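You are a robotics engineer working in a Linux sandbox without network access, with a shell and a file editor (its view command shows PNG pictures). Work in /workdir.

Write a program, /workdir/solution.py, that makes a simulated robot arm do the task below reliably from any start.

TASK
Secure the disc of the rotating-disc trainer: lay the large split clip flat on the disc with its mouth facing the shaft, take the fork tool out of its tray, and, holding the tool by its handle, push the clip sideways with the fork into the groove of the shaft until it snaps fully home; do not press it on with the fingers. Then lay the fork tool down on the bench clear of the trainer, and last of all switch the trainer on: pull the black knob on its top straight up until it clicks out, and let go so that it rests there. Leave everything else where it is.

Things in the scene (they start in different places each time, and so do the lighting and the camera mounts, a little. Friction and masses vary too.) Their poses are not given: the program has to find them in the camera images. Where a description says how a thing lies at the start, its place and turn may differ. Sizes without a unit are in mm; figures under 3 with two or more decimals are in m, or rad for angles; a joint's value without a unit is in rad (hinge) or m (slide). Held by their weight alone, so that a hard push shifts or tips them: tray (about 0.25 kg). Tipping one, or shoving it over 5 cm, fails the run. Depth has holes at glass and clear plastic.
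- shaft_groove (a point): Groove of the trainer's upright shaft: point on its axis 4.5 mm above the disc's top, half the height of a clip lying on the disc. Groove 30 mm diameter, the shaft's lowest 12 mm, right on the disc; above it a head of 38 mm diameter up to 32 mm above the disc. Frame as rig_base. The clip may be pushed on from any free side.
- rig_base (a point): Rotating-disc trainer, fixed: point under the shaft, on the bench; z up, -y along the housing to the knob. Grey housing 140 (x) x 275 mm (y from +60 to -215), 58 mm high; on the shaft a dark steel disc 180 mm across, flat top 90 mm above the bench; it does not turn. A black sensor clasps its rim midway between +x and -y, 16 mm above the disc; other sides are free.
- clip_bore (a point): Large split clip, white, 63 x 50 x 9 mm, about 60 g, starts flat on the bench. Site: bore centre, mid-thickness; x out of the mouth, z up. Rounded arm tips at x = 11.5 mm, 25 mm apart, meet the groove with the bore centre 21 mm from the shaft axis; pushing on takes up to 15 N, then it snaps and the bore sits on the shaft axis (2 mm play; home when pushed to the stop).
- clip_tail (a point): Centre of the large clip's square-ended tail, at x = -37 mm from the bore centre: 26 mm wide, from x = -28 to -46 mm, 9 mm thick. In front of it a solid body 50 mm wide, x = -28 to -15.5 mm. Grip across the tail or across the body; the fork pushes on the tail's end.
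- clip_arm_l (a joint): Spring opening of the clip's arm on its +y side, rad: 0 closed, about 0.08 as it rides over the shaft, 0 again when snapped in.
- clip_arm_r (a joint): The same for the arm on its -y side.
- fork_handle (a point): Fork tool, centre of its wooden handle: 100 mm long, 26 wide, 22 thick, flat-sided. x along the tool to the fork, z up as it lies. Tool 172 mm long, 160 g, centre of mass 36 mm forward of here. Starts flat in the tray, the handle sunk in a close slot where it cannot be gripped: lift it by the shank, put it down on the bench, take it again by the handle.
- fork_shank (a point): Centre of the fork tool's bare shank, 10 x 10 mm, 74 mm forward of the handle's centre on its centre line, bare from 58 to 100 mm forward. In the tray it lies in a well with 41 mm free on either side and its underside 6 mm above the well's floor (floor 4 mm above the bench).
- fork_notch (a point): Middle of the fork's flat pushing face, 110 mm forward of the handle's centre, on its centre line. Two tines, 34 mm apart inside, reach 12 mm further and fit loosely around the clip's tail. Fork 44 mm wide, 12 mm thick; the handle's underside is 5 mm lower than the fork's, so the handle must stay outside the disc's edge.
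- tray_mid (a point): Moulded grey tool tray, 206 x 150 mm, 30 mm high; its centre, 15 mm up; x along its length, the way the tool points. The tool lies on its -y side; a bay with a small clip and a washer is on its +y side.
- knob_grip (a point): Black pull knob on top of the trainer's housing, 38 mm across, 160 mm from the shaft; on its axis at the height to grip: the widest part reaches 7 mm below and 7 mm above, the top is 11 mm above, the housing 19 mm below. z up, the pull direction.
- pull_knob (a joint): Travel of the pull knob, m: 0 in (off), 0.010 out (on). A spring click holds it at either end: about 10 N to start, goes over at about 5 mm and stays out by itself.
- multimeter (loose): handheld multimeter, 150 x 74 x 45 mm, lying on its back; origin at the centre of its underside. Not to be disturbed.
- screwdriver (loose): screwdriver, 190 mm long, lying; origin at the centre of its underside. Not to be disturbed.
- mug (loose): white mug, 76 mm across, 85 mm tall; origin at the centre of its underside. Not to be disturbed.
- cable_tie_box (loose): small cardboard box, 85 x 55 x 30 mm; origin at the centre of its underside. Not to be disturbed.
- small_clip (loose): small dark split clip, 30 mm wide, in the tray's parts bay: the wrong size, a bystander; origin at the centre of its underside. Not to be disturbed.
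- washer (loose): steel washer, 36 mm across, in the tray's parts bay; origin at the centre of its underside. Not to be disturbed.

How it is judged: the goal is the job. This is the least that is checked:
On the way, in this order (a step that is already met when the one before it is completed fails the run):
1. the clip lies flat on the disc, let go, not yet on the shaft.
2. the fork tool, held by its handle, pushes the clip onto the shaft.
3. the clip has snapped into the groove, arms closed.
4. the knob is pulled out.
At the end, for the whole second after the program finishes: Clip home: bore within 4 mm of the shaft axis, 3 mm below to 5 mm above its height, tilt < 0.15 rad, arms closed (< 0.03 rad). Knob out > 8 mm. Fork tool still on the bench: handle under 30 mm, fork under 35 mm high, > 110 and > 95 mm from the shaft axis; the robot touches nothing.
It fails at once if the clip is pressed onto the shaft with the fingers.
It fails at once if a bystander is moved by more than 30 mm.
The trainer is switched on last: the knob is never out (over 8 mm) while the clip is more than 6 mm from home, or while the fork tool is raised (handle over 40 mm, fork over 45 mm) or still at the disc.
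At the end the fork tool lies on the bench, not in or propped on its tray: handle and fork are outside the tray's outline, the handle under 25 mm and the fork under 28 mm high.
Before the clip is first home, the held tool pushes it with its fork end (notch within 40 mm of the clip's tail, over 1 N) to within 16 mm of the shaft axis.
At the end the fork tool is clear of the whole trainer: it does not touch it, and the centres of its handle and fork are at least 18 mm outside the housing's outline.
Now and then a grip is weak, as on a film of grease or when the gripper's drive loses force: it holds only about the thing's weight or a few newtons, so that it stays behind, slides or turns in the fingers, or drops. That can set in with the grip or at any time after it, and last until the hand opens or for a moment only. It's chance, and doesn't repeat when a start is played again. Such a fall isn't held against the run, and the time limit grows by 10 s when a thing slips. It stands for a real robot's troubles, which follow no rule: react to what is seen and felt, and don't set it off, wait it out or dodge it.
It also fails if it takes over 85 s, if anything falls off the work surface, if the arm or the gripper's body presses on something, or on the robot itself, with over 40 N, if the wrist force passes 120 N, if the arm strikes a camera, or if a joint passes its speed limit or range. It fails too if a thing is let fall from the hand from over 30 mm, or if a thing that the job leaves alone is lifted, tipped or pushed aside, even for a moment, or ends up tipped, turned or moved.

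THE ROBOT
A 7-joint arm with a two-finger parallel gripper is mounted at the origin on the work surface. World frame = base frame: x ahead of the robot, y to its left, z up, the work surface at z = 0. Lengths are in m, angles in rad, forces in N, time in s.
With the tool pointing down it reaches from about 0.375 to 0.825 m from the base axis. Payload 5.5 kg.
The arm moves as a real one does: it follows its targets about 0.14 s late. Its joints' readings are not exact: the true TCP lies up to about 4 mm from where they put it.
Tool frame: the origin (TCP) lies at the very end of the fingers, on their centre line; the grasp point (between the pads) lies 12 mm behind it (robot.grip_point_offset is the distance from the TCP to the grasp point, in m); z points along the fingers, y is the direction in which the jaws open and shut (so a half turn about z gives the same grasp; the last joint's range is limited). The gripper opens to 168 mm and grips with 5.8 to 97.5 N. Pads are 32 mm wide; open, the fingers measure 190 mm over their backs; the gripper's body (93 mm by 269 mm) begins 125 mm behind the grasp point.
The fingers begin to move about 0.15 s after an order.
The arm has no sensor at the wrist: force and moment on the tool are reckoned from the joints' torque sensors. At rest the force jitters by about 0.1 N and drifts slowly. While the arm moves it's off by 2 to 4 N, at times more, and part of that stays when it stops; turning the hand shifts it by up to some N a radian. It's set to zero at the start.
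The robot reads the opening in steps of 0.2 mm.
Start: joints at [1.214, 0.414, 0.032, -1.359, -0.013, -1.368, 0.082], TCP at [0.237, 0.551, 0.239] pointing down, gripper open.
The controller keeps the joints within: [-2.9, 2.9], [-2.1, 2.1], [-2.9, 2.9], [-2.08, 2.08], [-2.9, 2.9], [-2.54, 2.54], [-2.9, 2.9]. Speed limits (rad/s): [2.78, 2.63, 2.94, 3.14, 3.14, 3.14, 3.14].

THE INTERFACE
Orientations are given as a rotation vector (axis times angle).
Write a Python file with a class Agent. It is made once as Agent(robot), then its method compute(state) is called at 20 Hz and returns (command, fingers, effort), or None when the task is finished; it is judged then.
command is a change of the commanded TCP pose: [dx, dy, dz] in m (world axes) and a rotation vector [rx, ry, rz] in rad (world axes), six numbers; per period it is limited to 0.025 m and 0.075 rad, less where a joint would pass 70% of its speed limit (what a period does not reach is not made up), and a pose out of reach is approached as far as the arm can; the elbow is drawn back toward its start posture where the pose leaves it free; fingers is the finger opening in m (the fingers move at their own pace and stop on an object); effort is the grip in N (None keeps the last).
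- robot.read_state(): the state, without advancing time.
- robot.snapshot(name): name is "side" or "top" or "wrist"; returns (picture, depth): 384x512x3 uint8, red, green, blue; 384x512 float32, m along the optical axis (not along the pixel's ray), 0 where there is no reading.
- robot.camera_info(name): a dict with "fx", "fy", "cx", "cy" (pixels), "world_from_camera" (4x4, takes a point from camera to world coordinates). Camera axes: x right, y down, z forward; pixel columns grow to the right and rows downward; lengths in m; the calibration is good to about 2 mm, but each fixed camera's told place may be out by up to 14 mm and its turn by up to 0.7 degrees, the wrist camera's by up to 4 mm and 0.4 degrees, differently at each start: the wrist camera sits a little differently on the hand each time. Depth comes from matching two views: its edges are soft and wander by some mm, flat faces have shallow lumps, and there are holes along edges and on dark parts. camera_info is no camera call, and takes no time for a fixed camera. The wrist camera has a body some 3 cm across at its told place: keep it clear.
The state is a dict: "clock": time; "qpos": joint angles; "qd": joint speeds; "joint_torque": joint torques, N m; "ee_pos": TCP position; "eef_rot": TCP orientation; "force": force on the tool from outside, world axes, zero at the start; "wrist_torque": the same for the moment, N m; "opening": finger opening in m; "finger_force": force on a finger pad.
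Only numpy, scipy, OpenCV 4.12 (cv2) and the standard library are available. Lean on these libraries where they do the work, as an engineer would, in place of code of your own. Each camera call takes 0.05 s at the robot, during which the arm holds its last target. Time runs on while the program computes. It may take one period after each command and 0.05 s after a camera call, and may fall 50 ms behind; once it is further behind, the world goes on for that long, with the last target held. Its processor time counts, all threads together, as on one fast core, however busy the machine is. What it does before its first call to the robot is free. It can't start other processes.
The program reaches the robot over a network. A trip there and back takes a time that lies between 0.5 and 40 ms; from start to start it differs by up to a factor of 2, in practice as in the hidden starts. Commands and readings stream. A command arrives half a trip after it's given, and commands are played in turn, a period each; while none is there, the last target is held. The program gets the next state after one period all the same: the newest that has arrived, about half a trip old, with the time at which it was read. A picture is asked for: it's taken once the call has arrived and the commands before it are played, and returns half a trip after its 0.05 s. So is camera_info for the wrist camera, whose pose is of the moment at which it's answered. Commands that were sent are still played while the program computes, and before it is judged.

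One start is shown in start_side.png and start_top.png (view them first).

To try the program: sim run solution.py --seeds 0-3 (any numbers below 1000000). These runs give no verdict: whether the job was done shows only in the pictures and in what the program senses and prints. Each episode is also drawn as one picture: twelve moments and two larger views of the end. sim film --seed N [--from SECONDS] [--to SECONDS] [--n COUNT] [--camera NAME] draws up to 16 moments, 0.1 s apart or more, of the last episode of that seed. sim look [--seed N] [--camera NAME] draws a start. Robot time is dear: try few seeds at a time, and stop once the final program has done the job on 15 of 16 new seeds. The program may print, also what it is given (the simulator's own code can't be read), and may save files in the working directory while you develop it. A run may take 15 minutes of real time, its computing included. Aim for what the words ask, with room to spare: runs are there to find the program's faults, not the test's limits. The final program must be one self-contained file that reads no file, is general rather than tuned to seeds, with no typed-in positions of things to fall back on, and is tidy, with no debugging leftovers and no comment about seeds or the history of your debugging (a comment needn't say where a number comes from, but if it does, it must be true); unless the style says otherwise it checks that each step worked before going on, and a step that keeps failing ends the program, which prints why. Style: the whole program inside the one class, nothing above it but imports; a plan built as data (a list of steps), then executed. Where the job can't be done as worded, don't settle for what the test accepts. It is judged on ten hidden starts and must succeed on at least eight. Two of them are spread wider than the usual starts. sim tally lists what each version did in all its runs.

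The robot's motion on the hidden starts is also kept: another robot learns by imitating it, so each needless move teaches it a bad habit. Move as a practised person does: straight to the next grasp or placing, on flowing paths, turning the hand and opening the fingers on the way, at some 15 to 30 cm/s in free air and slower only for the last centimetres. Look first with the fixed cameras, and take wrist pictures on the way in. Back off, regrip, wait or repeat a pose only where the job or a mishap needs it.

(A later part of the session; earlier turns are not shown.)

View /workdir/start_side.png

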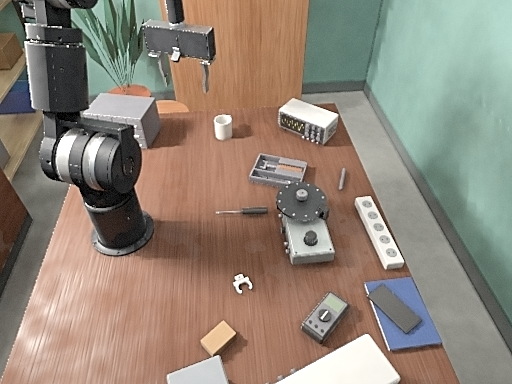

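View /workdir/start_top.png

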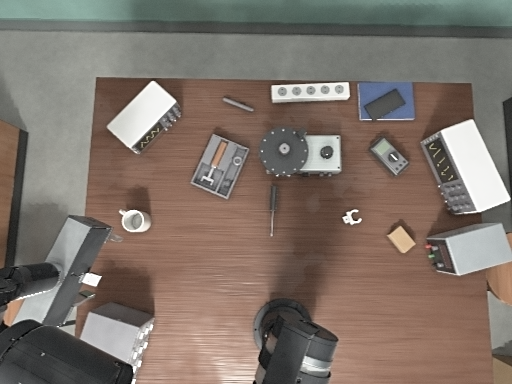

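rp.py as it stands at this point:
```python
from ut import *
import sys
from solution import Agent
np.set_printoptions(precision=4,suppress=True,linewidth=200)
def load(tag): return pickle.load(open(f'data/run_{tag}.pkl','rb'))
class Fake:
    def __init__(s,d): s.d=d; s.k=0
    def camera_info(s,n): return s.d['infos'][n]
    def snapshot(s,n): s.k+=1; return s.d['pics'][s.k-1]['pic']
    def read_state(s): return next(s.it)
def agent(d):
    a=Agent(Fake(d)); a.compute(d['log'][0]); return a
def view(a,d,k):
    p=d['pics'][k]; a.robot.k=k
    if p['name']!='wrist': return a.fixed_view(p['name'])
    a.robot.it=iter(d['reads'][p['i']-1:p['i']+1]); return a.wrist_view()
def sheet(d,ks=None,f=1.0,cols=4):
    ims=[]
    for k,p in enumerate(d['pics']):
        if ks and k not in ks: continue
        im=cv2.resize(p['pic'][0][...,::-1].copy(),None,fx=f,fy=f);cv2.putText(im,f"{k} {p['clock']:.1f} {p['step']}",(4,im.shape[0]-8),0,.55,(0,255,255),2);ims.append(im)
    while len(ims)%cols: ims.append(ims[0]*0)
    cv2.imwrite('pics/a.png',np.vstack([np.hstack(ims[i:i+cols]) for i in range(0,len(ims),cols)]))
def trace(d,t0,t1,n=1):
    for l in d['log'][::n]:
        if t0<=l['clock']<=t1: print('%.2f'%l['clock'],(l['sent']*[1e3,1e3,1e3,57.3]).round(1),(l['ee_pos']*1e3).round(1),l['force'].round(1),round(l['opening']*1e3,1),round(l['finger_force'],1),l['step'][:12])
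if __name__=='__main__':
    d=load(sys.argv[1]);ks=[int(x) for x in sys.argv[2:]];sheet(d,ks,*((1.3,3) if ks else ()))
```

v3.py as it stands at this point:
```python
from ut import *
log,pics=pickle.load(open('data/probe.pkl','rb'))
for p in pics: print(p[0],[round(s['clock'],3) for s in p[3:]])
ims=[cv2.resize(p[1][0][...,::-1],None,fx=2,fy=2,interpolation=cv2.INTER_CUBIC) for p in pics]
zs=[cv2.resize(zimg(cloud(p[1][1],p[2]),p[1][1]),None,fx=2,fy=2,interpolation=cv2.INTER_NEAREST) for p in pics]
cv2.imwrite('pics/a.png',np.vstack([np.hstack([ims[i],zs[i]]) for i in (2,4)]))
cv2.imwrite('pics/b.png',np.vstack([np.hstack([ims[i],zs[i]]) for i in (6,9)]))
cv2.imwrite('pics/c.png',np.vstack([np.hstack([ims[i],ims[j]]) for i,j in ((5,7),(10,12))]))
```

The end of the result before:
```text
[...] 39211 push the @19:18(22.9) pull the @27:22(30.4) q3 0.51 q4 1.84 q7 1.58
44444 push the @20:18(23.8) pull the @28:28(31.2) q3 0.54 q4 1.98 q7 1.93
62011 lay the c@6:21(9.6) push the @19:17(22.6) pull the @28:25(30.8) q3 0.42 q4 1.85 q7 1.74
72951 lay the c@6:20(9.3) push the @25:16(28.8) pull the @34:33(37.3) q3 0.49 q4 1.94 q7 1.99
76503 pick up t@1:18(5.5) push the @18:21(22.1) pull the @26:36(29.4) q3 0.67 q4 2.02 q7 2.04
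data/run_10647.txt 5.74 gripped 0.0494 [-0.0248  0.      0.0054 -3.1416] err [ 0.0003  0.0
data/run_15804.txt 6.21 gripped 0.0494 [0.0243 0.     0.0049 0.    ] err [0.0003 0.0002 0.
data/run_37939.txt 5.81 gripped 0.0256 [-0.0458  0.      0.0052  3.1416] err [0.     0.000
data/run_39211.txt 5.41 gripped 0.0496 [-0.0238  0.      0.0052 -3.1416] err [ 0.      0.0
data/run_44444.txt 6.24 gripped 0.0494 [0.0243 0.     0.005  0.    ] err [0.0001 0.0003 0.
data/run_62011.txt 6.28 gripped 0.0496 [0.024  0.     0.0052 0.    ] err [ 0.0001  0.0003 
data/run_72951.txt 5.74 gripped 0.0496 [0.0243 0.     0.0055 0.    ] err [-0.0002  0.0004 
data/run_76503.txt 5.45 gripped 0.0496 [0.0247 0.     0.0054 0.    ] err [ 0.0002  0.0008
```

```bash
cd /workdir; sed -n '/>> lift/,/>> put/p' data/run_72951.txt | cut -c1-120; sed -n '/>> pick/,/>> lift/p' data/run_37939.txt | cut -c1-120; python3 -c "
from rp import *
import shutil
d=load('72951');trace(d,13.2,15,3);trace(load('76503'),28.8,30.4,2)
a=[load('37939')['pics'][k]['pic'][0] for k in (2,3,4)]+[d['pics'][k]['pic'][0] for k in (6,7,8)]+[load('39211')['pics'][2]['pic'][0],load('10647')['pics'][2]['pic'][0]]
cv2.imwrite('pics/a.png',np.vstack([np.hstack(a[:4]),np.hstack(a[4:])])[...,::-1])"; sim tally | tail -4
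```

View /workdir/pics/a.png

```text
9.82 >> lift the tool by its shank
12.11 tool [ 0.6507  0.2882  0.0239 -2.6845] 0.0069 in hand [ 0.072   0.0069 -0.0857 -3.0862]
14.06 gripped 0.0097 [ 0.079   0.      0.0176 -3.1416] err [-0.      0.0002  0.0004 -0.    ]
14.74 tool [ 0.6553  0.29    0.0408 -2.6931] 0.0941 in hand [ 0.0834 -0.0007  0.0078  3.133 ]
16.29 >> R:recover_tool
17.48 tool [ 0.6526  0.2884  0.0242 -2.6874] 0.0089 in hand [ 0.0804 -0.0009 -0.0378  3.1388]
17.48 >> lift the tool by its shank
18.12 tool [ 0.652   0.2885  0.0231 -2.6928] 0.0111 in hand [ 0.0766 -0.0001 -0.0732  3.1353]
20.07 gripped 0.0097 [ 0.0791  0.      0.0175 -3.1416] err [-0.0001  0.0001  0.0005 -0.0001]
20.75 tool [ 0.6555  0.2895  0.0428 -2.703 ] 0.0885 in hand [ 0.0824 -0.0008  0.0103  3.1315]
20.75 >> put the tool on the bench
0.63 >> pick up the clip
3.81 clip [ 0.517  -0.1046  0.0086  1.8762] 0.0152 0.9507 rel shaft [ 0.0694 -0.1613  0.0814 -1.8762]
5.81 gripped 0.0256 [-0.0458  0.      0.0052  3.1416] err [0.     0.0002 0.0003 0.    ]
6.01 >> lay the clip on the disc
8.69 shaft [0.6348 0.0162] 0.0884
8.69 clip [0.6519 0.0407 0.1589 4.443 ] 0.0223 0.8911 rel shaft [ 0.0281 -0.01   -0.0704  1.8402]
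10.18 shaft [0.6355 0.0167] 0.0884
10.18 clip [0.6398 0.0497 0.0974 4.5605] 0.0117 0.9185 rel shaft [ 0.0333  0.0007 -0.009   1.7227]
10.43 >> lift the tool by its shank
13.31 [579.8 253.4   6.5  26.2] [580.  253.7  11.1] [ 0.1 -0.8  0.7] 40.1 0.0 lift the too
13.46 [579.8 253.4   6.4  26.2] [579.2 253.3   7.2] [-0.1 -0.7 -1. ] 40.1 0.0 lift the too
13.61 [579.8 253.4   6.4  26.2] [578.  252.7   6. ] [-0.2 -1.  -0. ] 40.1 0.0 lift the too
13.76 [579.8 253.4   6.4  26.2] [578.5 252.9   6.4] [-0.3 -1.6 -0.1] 39.2 0.0 lift the too
13.91 [579.8 253.4   6.4  26.2] [579.6 253.4   6.8] [-1.  -1.  -0.3] 12.7 0.0 lift the too
14.06 [579.8 253.4   6.5  26.2] [579.8 253.5   6.8] [-1.6 -1.3  0.5] 9.7 45.0 lift the too
14.21 [579.8 253.4  10.   26.2] [580.  253.7   6.9] [-0.9 -1.1 -1.8] 9.7 45.0 lift the too
14.36 [579.8 253.4  21.5  26.2] [580.9 254.4   7.8] [ 0.8 -0.8 -0.5] 9.9 15.3 lift the too
14.51 [579.8 253.4  36.4  26.2] [579.  253.5  13.3] [ 0.1 -0.2 -3.2] 9.9 13.0 lift the too
14.66 [579.8 253.4  49.7  26.2] [579.8 253.7  29.1] [ 0.9 -1.3 -1.9] 9.7 45.0 lift the too
14.89 [579.8 253.4  52.4  26.2] [581.1 254.2  48.3] [ 1.5 -0.9 -0.8] 9.9 10.0 lift the too
28.86 [ 655.1 -170.    65.7  106.2] [ 655.5 -168.4   65.9] [-1.7  0.4  1.7] 58.6 0.0 pull the kno
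28.96 [ 655.1 -170.    65.7  106.2] [ 655.  -169.1   65.8] [-12.2  -2.6   9.8] 38.7 11.3 pull the kno
29.06 [ 655.1 -170.    65.7  106.2] [ 654.1 -169.4   65.6] [-9.6  3.4 25.5] 37.4 16.0 pull the kno
29.16 [ 655.1 -170.    65.9  106.2] [ 654.1 -169.5   65.5] [-11.8   4.6  27.2] 37.4 16.0 pull the kno
29.26 [ 655.  -169.9   66.8  106.2] [ 654.1 -169.5   65.5] [-14.5   5.4  28.9] 37.4 16.0 pull the kno
29.36 [ 654.8 -169.8   68.7  106.2] [ 654.2 -169.5   65.5] [-17.    6.1  30.1] 37.4 16.0 pull the kno
29.46 [ 654.6 -169.7   71.4  106.3] [ 654.1 -169.5   65.5] [-15.5   4.7  22.2] 37.4 16.0 pull the kno
29.56 [ 654.4 -169.6   74.1  106.3] [ 654.1 -169.4   65.8] [-8.  -0.2 -6.7] 37.4 16.0 pull the kno
29.66 [ 654.2 -169.5   76.   106.3] [ 654.  -169.4   66.8] [-2.4 -1.2 -7.4] 37.4 16.0 pull the kno
29.76 [ 654.1 -169.4   76.9  106.3] [ 653.9 -169.3   69.5] [ 4.5 -2.1 -3.3] 37.4 16.0 pull the kno
29.86 [ 654.  -169.4   74.5  106.3] [ 653.9 -169.4   73.6] [ 0.4 -0.5  4. ] 37.4 16.0 pull the kno
29.96 [ 654.  -169.4   74.5  106.3] [ 654.  -169.3   76. ] [  1.2  -4.  -24.8] 37.4 16.0 pull the kno
30.06 [ 654.  -169.4   74.5  106.3] [ 654.1 -169.3   76.1] [-1.4  0.8 -0.6] 38.2 0.0 pull the kno
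30.16 [ 654.  -169.4   74.5  106.3] [ 654.3 -168.9   76.1] [-1.2  0.9 -0.8] 54.3 0.0 pull the kno
30.26 [ 654.  -169.4   75.2  106.3] [ 654.4 -168.6   76.1] [-0.9  1.1 -0.1] 64.0 0.0 pull the kno
30.36 [ 654.  -169.4   79.5  106.3] [ 654.4 -168.9   76.1] [-1.   1.1  0.1] 65.3 0.0 pull the kno
version 8, dbg.py: 8 runs, on seeds 6,8-14; peak wrist force 37 N, highest fall 53 mm, largest shift of a thing to be left alone 4 mm
version 9, probe.py: 40 runs, on seeds 100-139; peak wrist force 0 N, highest fall 0 mm, largest shift of a thing to be left alone 0 mm
version 10, dbg.py: 8 runs, on seeds 105,108,116,118,121,128,131,137; peak wrist force 34 N, highest fall 1 mm, largest shift of a thing to be left alone 11 mm
The program as it stands hasn't run.
```

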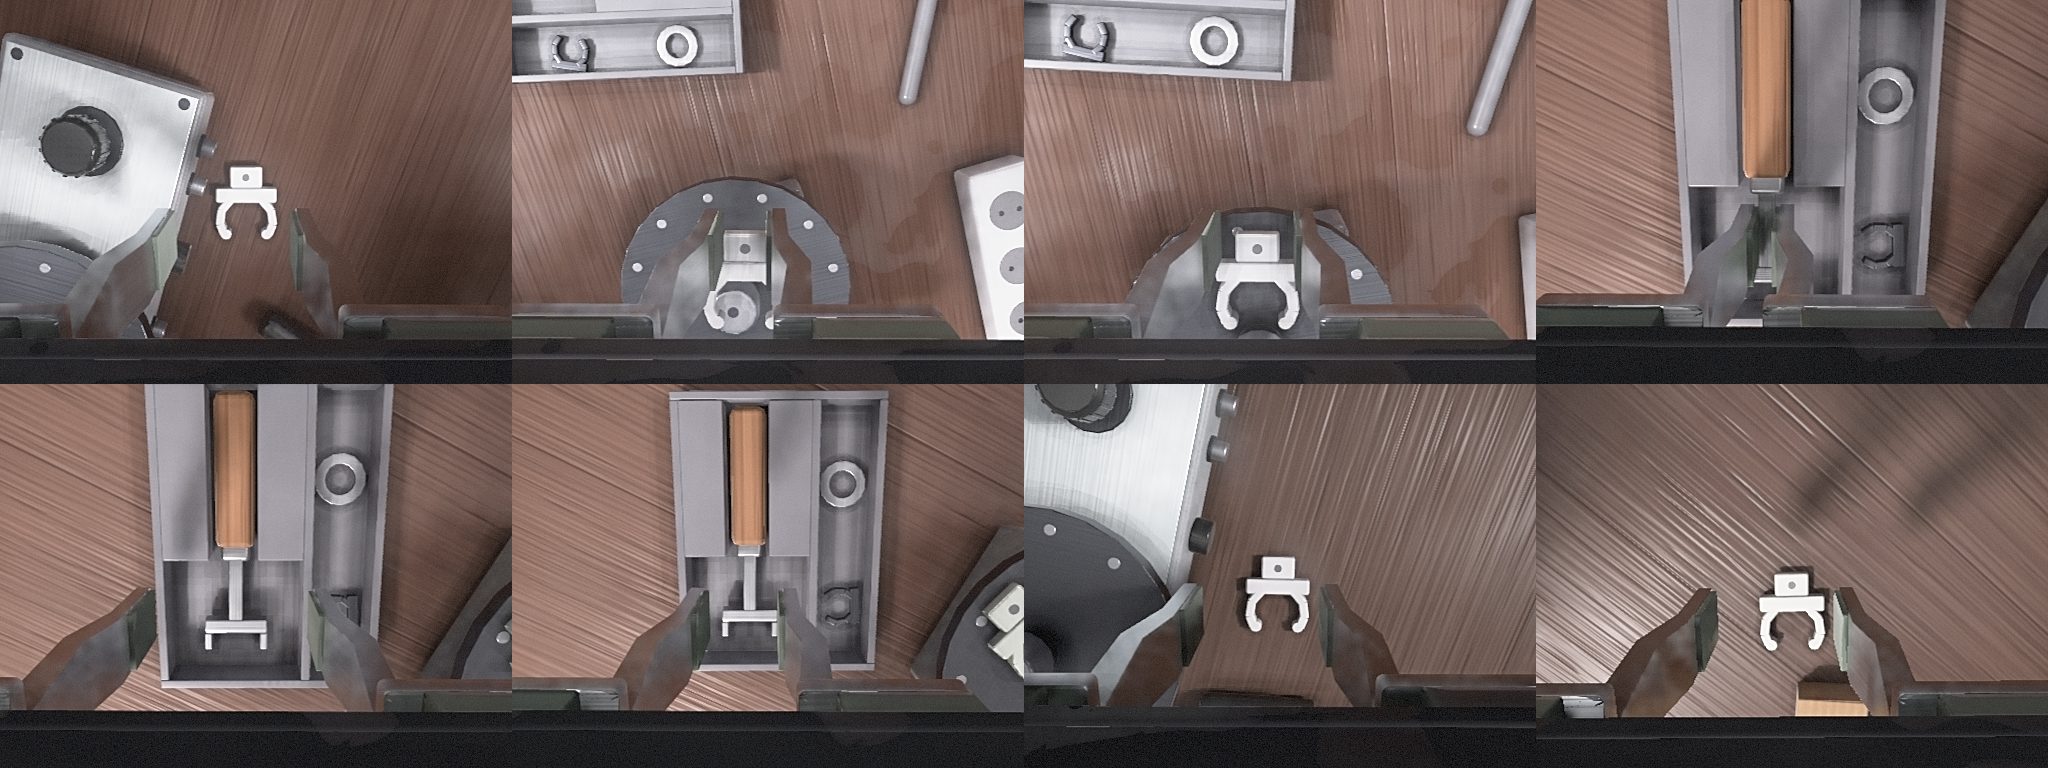

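```bash
cd /workdir; sim tally | cut -c1-190; python3 -c "
from rp import *
d=load('72951');trace(d,20,22.6,2)"; for s in 105 108 116 118 121 128 131 137; do sim film --seed $s --n 2 --camera top | tail -1; done
```

```text
version 1, probe.py: 8 runs, on seeds 0-7; peak wrist force 0 N, highest fall 0 mm, largest shift of a thing to be left alone 0 mm
version 2, probe.py: 1 runs, on seeds 1; peak wrist force 2 N, highest fall 0 mm, largest shift of a thing to be left alone 0 mm
version 3, dbg.py: 1 runs, on seeds 1; peak wrist force 4 N, highest fall 0 mm, largest shift of a thing to be left alone 0 mm
version 4, dbg.py: 1 runs, on seeds 1; peak wrist force 38 N, highest fall 0 mm, largest shift of a thing to be left alone 0 mm
version 5, dbg.py: 6 runs, on seeds 2-7; peak wrist force 54 N, highest fall 0 mm, largest shift of a thing to be left alone 0 mm
version 6, dbg.py: 8 runs, on seeds 6,8-14; peak wrist force 34 N, highest fall 2 mm, largest shift of a thing to be left alone 0 mm
version 7, dbg.py: 7 runs, on seeds 8-14; peak wrist force 76 N, highest fall 65 mm, largest shift of a thing to be left alone 1 mm
version 8, dbg.py: 8 runs, on seeds 6,8-14; peak wrist force 37 N, highest fall 53 mm, largest shift of a thing to be left alone 4 mm
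version 9, probe.py: 40 runs, on seeds 100-139; peak wrist force 0 N, highest fall 0 mm, largest shift of a thing to be left alone 0 mm
version 10, dbg.py: 8 runs, on seeds 105,108,116,118,121,128,131,137; peak wrist force 34 N, highest fall 1 mm, largest shift of a thing to be left alone 11 mm
The program as it stands hasn't run.
20.02 [580.9 254.2   5.9  25.7] [580.7 254.2   6.4] [ 0.5 -0.9  5.5] 9.7 45.0 lift the too
20.12 [580.9 254.2   6.5  25.7] [580.7 254.3   6.4] [ 1.  -0.5  5.6] 9.7 45.0 lift the too
20.22 [580.9 254.2   9.6  25.7] [580.6 254.2   6.3] [ 1.1 -1.4  1.9] 9.7 45.0 lift the too
20.32 [580.9 254.2  16.5  25.7] [580.5 254.2   6.2] [ 0.8 -1.5  1.4] 9.7 45.0 lift the too
20.42 [580.9 254.2  25.9  25.7] [579.8 253.9   6.7] [-0.  -1.7 -2.7] 9.7 45.0 lift the too
20.52 [580.9 254.2  35.9  25.7] [578.6 253.4  11.9] [-0.4 -0.7 -2.5] 9.7 45.0 lift the too
20.62 [580.9 254.2  45.4  25.7] [579.8 253.9  22.5] [-0.1 -0.2 -3.4] 9.7 45.0 lift the too
20.85 [580.8 254.4  53.5  25.7] [582.6 255.2  45.8] [-0.3 -1.5 -0.8] 9.7 45.0 put the tool
20.95 [579.7 258.   61.   26.2] [581.3 254.5  47.8] [ 0.2 -1.  -2.7] 9.7 45.0 put the tool
21.05 [576.1 270.   67.   27.7] [579.9 253.9  51.9] [ 0.2 -1.4 -3.3] 9.7 45.0 put the tool
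21.15 [569.9 291.   69.2  30.3] [579.9 256.3  59.6] [ 0.4 -1.6 -2.8] 9.7 45.0 put the tool
21.25 [562.5 315.7  66.7  33.3] [577.9 266.6  66.9] [ 1.1 -3.7 -1.3] 9.7 45.0 put the tool
21.35 [555.3 339.9  60.4  36.3] [572.5 287.8  70.5] [-0.2 -2.5 -0.6] 9.7 45.0 put the tool
21.45 [549.3 360.1  52.6  38.8] [565.2 314.5  70.7] [ 1.  -0.5  0.6] 9.7 45.0 put the tool
21.55 [545.7 372.   46.4  40.2] [556.3 338.8  64.8] [ 0.8 -0.2 -0.1] 9.7 45.0 put the tool
21.65 [544.6 375.6  42.4  40.7] [547.7 357.6  55.1] [-0.7  0.1 -1.3] 9.7 45.0 put the tool
21.84 [544.6 375.9  39.2  40.7] [542.7 374.1  42.6] [-0.1 -0.  -1.9] 10.0 10.4 put the tool
21.94 [544.6 375.9  34.4  40.7] [543.7 375.1  41.8] [-0.2 -0.7 -0.8] 10.0 10.0 put the tool
22.04 [544.6 375.9  27.8  40.7] [545.3 376.8  40.9] [-0.4 -1.1 -0.5] 10.0 10.0 put the tool
22.14 [544.6 375.9  21.1  40.7] [546.9 378.6  37.6] [-0.2 -0.7 -0.3] 10.0 10.0 put the tool
22.24 [544.6 375.9  15.9  40.7] [547.5 377.8  31.2] [-0.1 -0.4 -2. ] 10.0 10.0 put the tool
22.34 [544.6 375.9  12.5  40.7] [546.1 376.3  23.3] [ 0.6 -0.3 -2.4] 10.0 10.0 put the tool
22.44 [544.6 375.9  11.   40.7] [544.9 375.9  17.1] [-0.2 -1.8 -1.4] 10.0 10.0 put the tool
22.54 [544.6 375.9  10.8  40.7] [544.7 376.   13.4] [-0.8 -0.6 -1. ] 10.0 10.0 put the tool
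picture: /workdir/pics/part_0_105.png
picture: /workdir/pics/part_1_108.png
picture: /workdir/pics/part_2_116.png
picture: /workdir/pics/part_3_118.png
picture: /workdir/pics/part_4_121.png
picture: /workdir/pics/part_5_128.png
picture: /workdir/pics/part_6_131.png
picture: /workdir/pics/part_7_137.png
```

```bash
cd /workdir; python3 - <<'E'
import cv2,glob,numpy as np
o=[]
for f in sorted(glob.glob('pics/part_?_1??.png')):
    im=cv2.imread(f);h,w=im.shape[:2];print(im.shape)
    o.append(im)
w=o[0].shape[1]
r=[]
for im in o:
    k=4 if w>=1600 else 2
    a,b=im[:,:w//k],im[:,w//k:2*w//k]
    g=lambda x:cv2.cvtColor(x,cv2.COLOR_BGR2GRAY)
    x=np.dstack([g(a),g(a),g(b)]);H,W=x.shape[:2];x=x[int(H*.15):int(H*.75),int(W*.18):int(W*.88)];r.append(cv2.resize(x,(680,440),interpolation=cv2.INTER_CUBIC))
r.append(r[0]*0)
cv2.imwrite('pics/a.png',np.vstack([np.hstack(r[i:i+3]) for i in (0,3,6)]))
E
```

View /workdir/pics/a.png

```text
(450, 1200, 3)
(450, 1200, 3)
(450, 1200, 3)
(450, 1200, 3)
(450, 1200, 3)
(450, 1200, 3)
(450, 1200, 3)
(450, 1200, 3)
```

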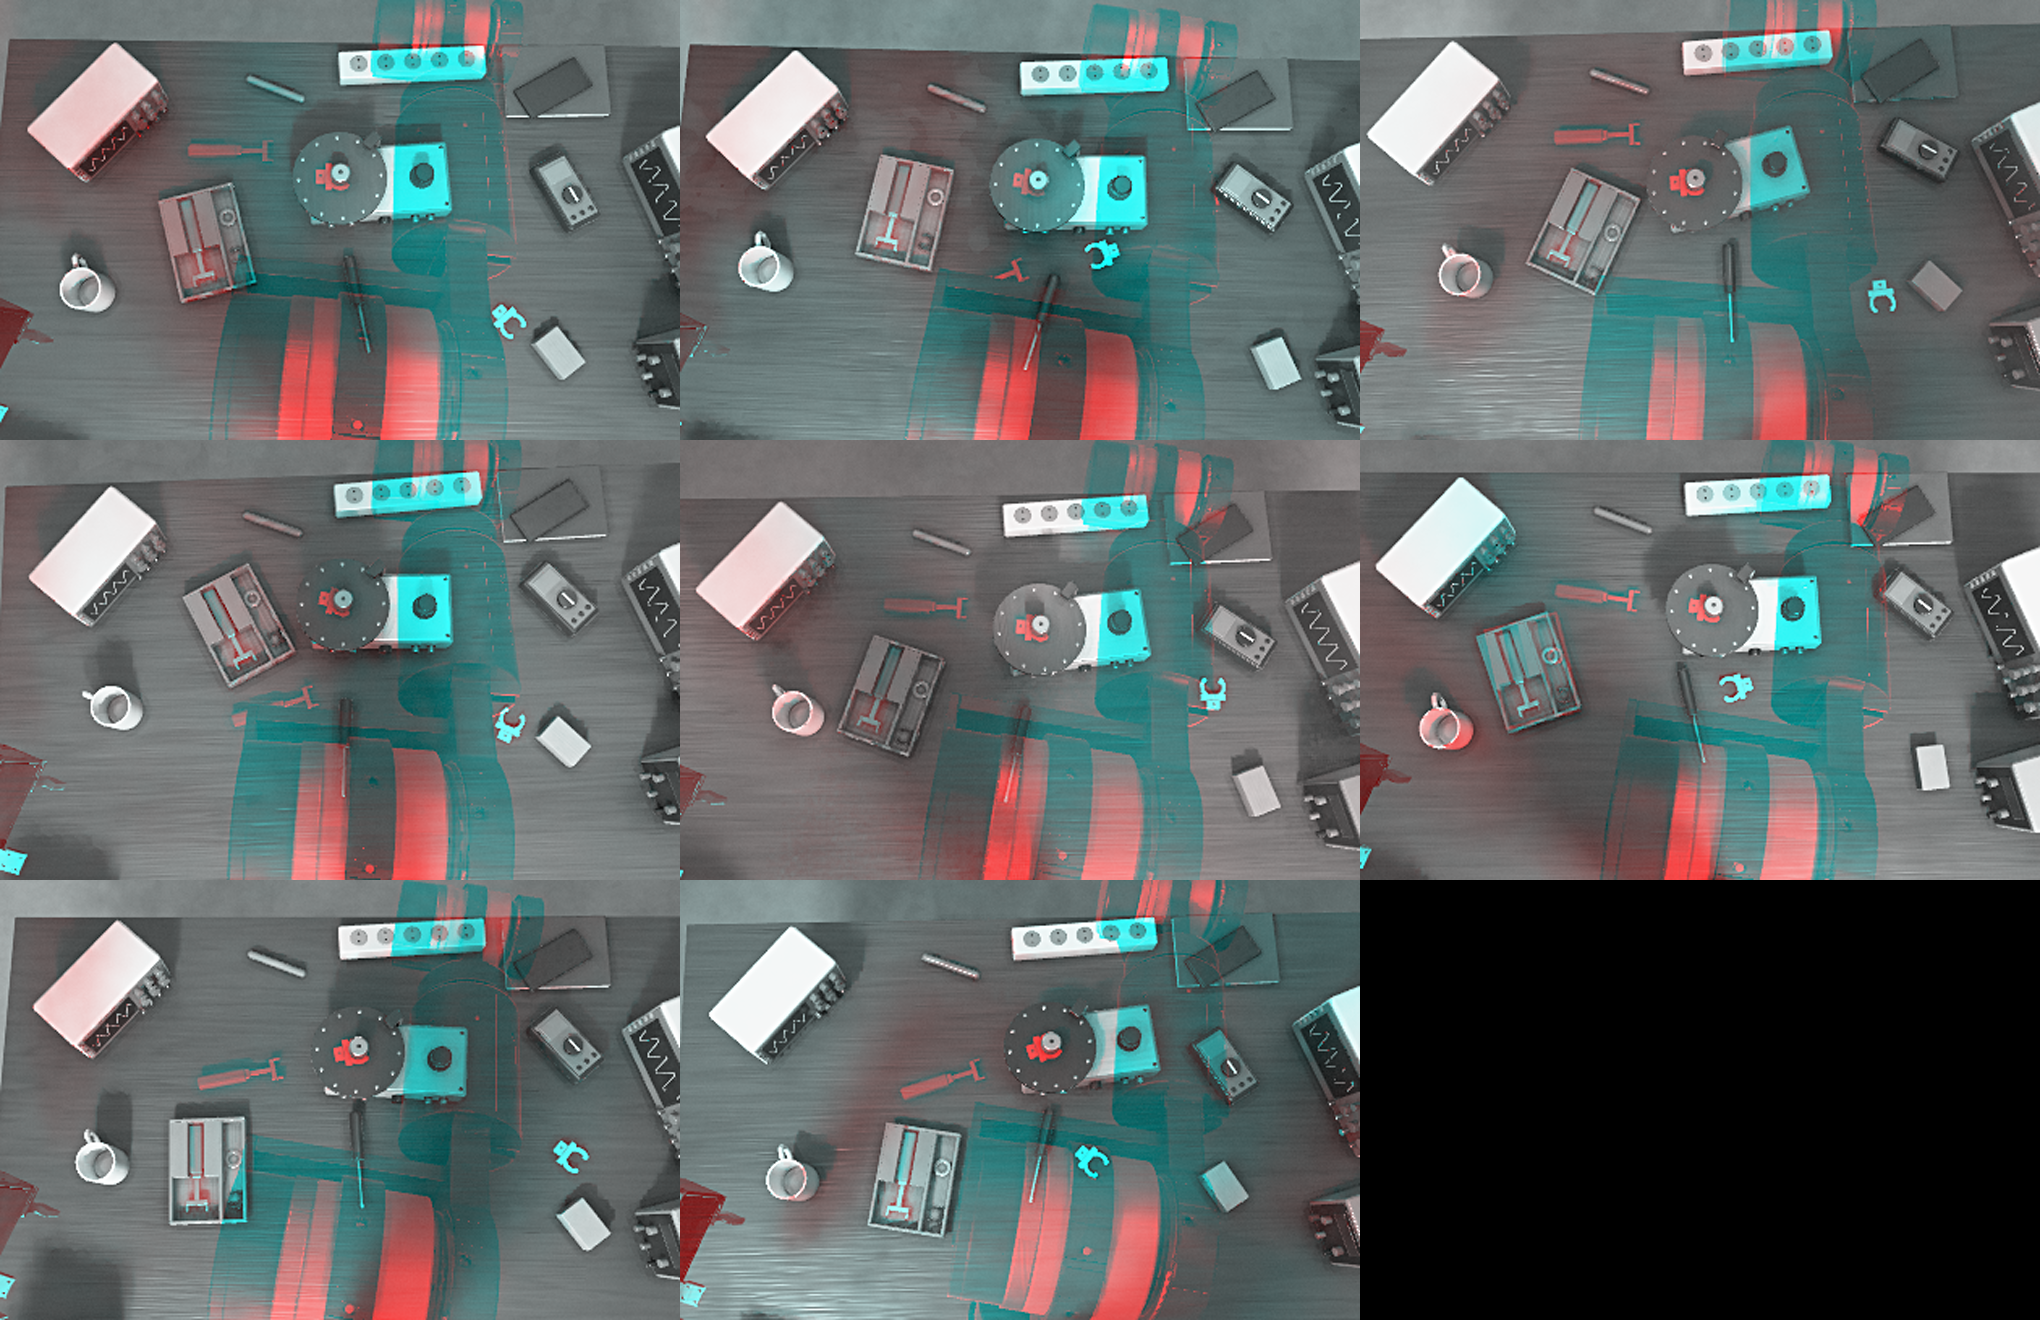

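```bash
cd /workdir; sed -n '/>> lift/,/>> push/p' data/run_39211.txt | cut -c1-120; python3 -c "
from rp import *
d=load('39211');trace(d,12.4,16.2,2);sheet(d,list(range(5,14)),1.0,3)"
```

View /workdir/pics/a.png

```text
9.97 >> lift the tool by its shank
11.67 tool [ 0.551   0.3985  0.025  -2.7872] 0.0068 in hand [ 0.0744  0.0082 -0.0829  3.0745]
13.62 gripped 0.0097 [ 0.0789  0.      0.0177 -3.1416] err [-0.0001  0.0004  0.0003 -0.0002]
14.30 tool [ 0.553   0.3986  0.0509 -2.7963] 0.0046 in hand [ 0.0811 -0.0005  0.0169  3.1326]
14.30 >> put the tool on the bench
15.49 tool [ 0.6366  0.2712  0.0455 -2.5546] 0.1670 in hand [ 0.0815 -0.0004  0.001   3.1353]
16.93 tool [ 0.642   0.2668  0.0209 -2.5365] 0.0045 in hand [ 0.082  -0.0006  0.016   3.1304]
16.93 >> take the tool by its handle
18.57 gripped 0.0257 [ 0.0199  0.      0.0165 -3.1416] err [-0.      0.0001  0.0004 -0.0001]
18.82 >> push the clip home
12.42 [476.9 371.1  22.2  20.3] [477.7 370.8  36.7] [1.  0.1 0.5] 40.1 0.0 lift the too
12.52 [476.9 371.1  17.3  20.3] [477.2 370.9  29.5] [ 1.3 -0.   0.6] 40.1 0.0 lift the too
12.62 [476.9 371.1  12.7  20.3] [477.3 370.8  23.7] [ 1.  -1.  -0.1] 40.1 0.0 lift the too
12.72 [476.9 371.1   9.3  20.3] [477.4 370.8  18.8] [ 0.1 -0.4 -0. ] 40.1 0.0 lift the too
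12.82 [476.9 371.1   7.8  20.3] [477.5 370.7  14.4] [ 0.4 -0.2  0.9] 40.1 0.0 lift the too
12.92 [476.9 371.1   7.5  20.3] [477.3 370.5  10.8] [ 1.7 -1.3 -0.5] 40.1 0.0 lift the too
13.02 [476.9 371.1   7.5  20.3] [476.7 371.1   8.8] [ 1.7 -1.1 -0.3] 40.1 0.0 lift the too
13.12 [476.9 371.1   7.5  20.3] [476.2 372.2   8.2] [ 1.3 -0.6 -0.1] 40.1 0.0 lift the too
13.22 [476.9 371.1   7.5  20.3] [476.  372.7   8.1] [ 0.6 -0.5  0.2] 40.1 0.0 lift the too
13.32 [476.9 371.1   7.5  20.3] [476.3 372.3   8. ] [ 0.8 -0.7  0.4] 39.2 0.0 lift the too
13.42 [476.9 371.1   7.5  20.3] [476.6 371.8   7.9] [ 1.1 -0.2  0.4] 23.2 0.0 lift the too
13.52 [476.9 371.1   7.5  20.3] [476.8 371.5   7.9] [0.5 0.6 1.8] 9.7 45.0 lift the too
13.62 [476.9 371.1   7.6  20.3] [476.8 371.5   7.8] [-0.8  0.1  3.7] 9.7 45.0 lift the too
13.72 [476.9 371.1   9.2  20.3] [476.8 371.5   7.8] [-0.7  0.1  5.4] 9.7 45.0 lift the too
13.82 [476.9 371.1  14.2  20.3] [476.9 371.5   7.8] [-0.9 -0.   6. ] 9.7 45.0 lift the too
13.92 [476.9 371.1  22.6  20.3] [477.  371.5   7.9] [ 0.2 -0.3  1.6] 9.7 45.0 lift the too
14.02 [476.9 371.1  32.5  20.3] [475.5 370.   10.3] [ 1.3 -1.5 -4.3] 9.7 45.0 lift the too
14.12 [476.9 371.1  42.4  20.3] [474.5 369.   18.3] [ 0.8 -0.8 -3.4] 9.7 45.0 lift the too
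14.22 [477.  371.   51.   20.3] [476.3 370.5  30.2] [ 1.7  0.6 -2.6] 9.7 45.0 put the tool
14.46 [478.9 368.1  56.5  20.6] [478.1 372.2  48.5] [ 1.5  0.1 -1.7] 9.7 45.0 put the tool
14.56 [485.3 358.   59.1  21.6] [476.7 370.5  50.4] [ 1.4  0.1 -1.7] 9.9 12.9 put the tool
14.66 [496.9 340.1  59.7  23.4] [478.4 368.2  54.8] [-0.6  1.8 -1.5] 9.7 45.0 put the tool
14.76 [510.9 318.3  58.8  25.5] [484.8 360.4  58.8] [-2.   1.6 -1.4] 9.7 45.0 put the tool
14.86 [525.2 296.2  56.3  27.7] [496.9 345.6  61.3] [ 0.   1.3 -1.7] 9.7 45.0 put the tool
14.96 [539.3 274.3  52.2  29.9] [511.3 324.8  61.7] [ 0.7  0.4 -1.7] 9.7 45.0 put the tool
15.06 [553.3 252.6  47.4  32. ] [525.1 301.5  60.9] [ 0.5  0.2 -1.6] 9.7 45.0 put the tool
15.16 [565.2 234.1  42.9  33.9] [539.  278.8  58.6] [ 1.3  0.2 -0.6] 9.7 45.0 put the tool
15.26 [572.3 223.2  39.   35. ] [551.7 256.6  53.5] [0.9 0.4 4.2] 9.7 45.1 put the tool
15.36 [574.4 219.8  35.9  35.3] [562.9 237.2  48.4] [ 1.  -0.6 -2.8] 9.7 45.0 put the tool
15.54 [574.6 219.6  32.7  35.3] [573.1 218.8  40.5] [ 2.  -2.8 -2.9] 9.9 9.9 put the tool
15.64 [574.6 219.6  27.9  35.3] [574.3 218.9  38. ] [ 0.8 -0.6 -1.9] 9.9 10.0 put the tool
15.74 [574.6 219.6  21.4  35.3] [575.9 219.8  35.5] [ 0.3 -0.4 -2. ] 9.9 10.0 put the tool
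15.84 [574.6 219.6  14.8  35.3] [577.8 220.8  31.4] [ 1.1  0.1 -1.5] 9.9 10.0 put the tool
15.94 [574.6 219.6   9.6  35.3] [577.  221.2  24.4] [ 0.7 -0.7  1.2] 9.9 10.0 put the tool
16.04 [574.6 219.6   6.2  35.3] [575.4 221.4  16.7] [ 1.1 -0.6 -0.3] 9.9 10.0 put the tool
16.14 [574.6 219.6   4.7  35.3] [574.6 221.2  10.8] [ 0.3  0.5 -0.4] 9.9 10.0 put the tool
```

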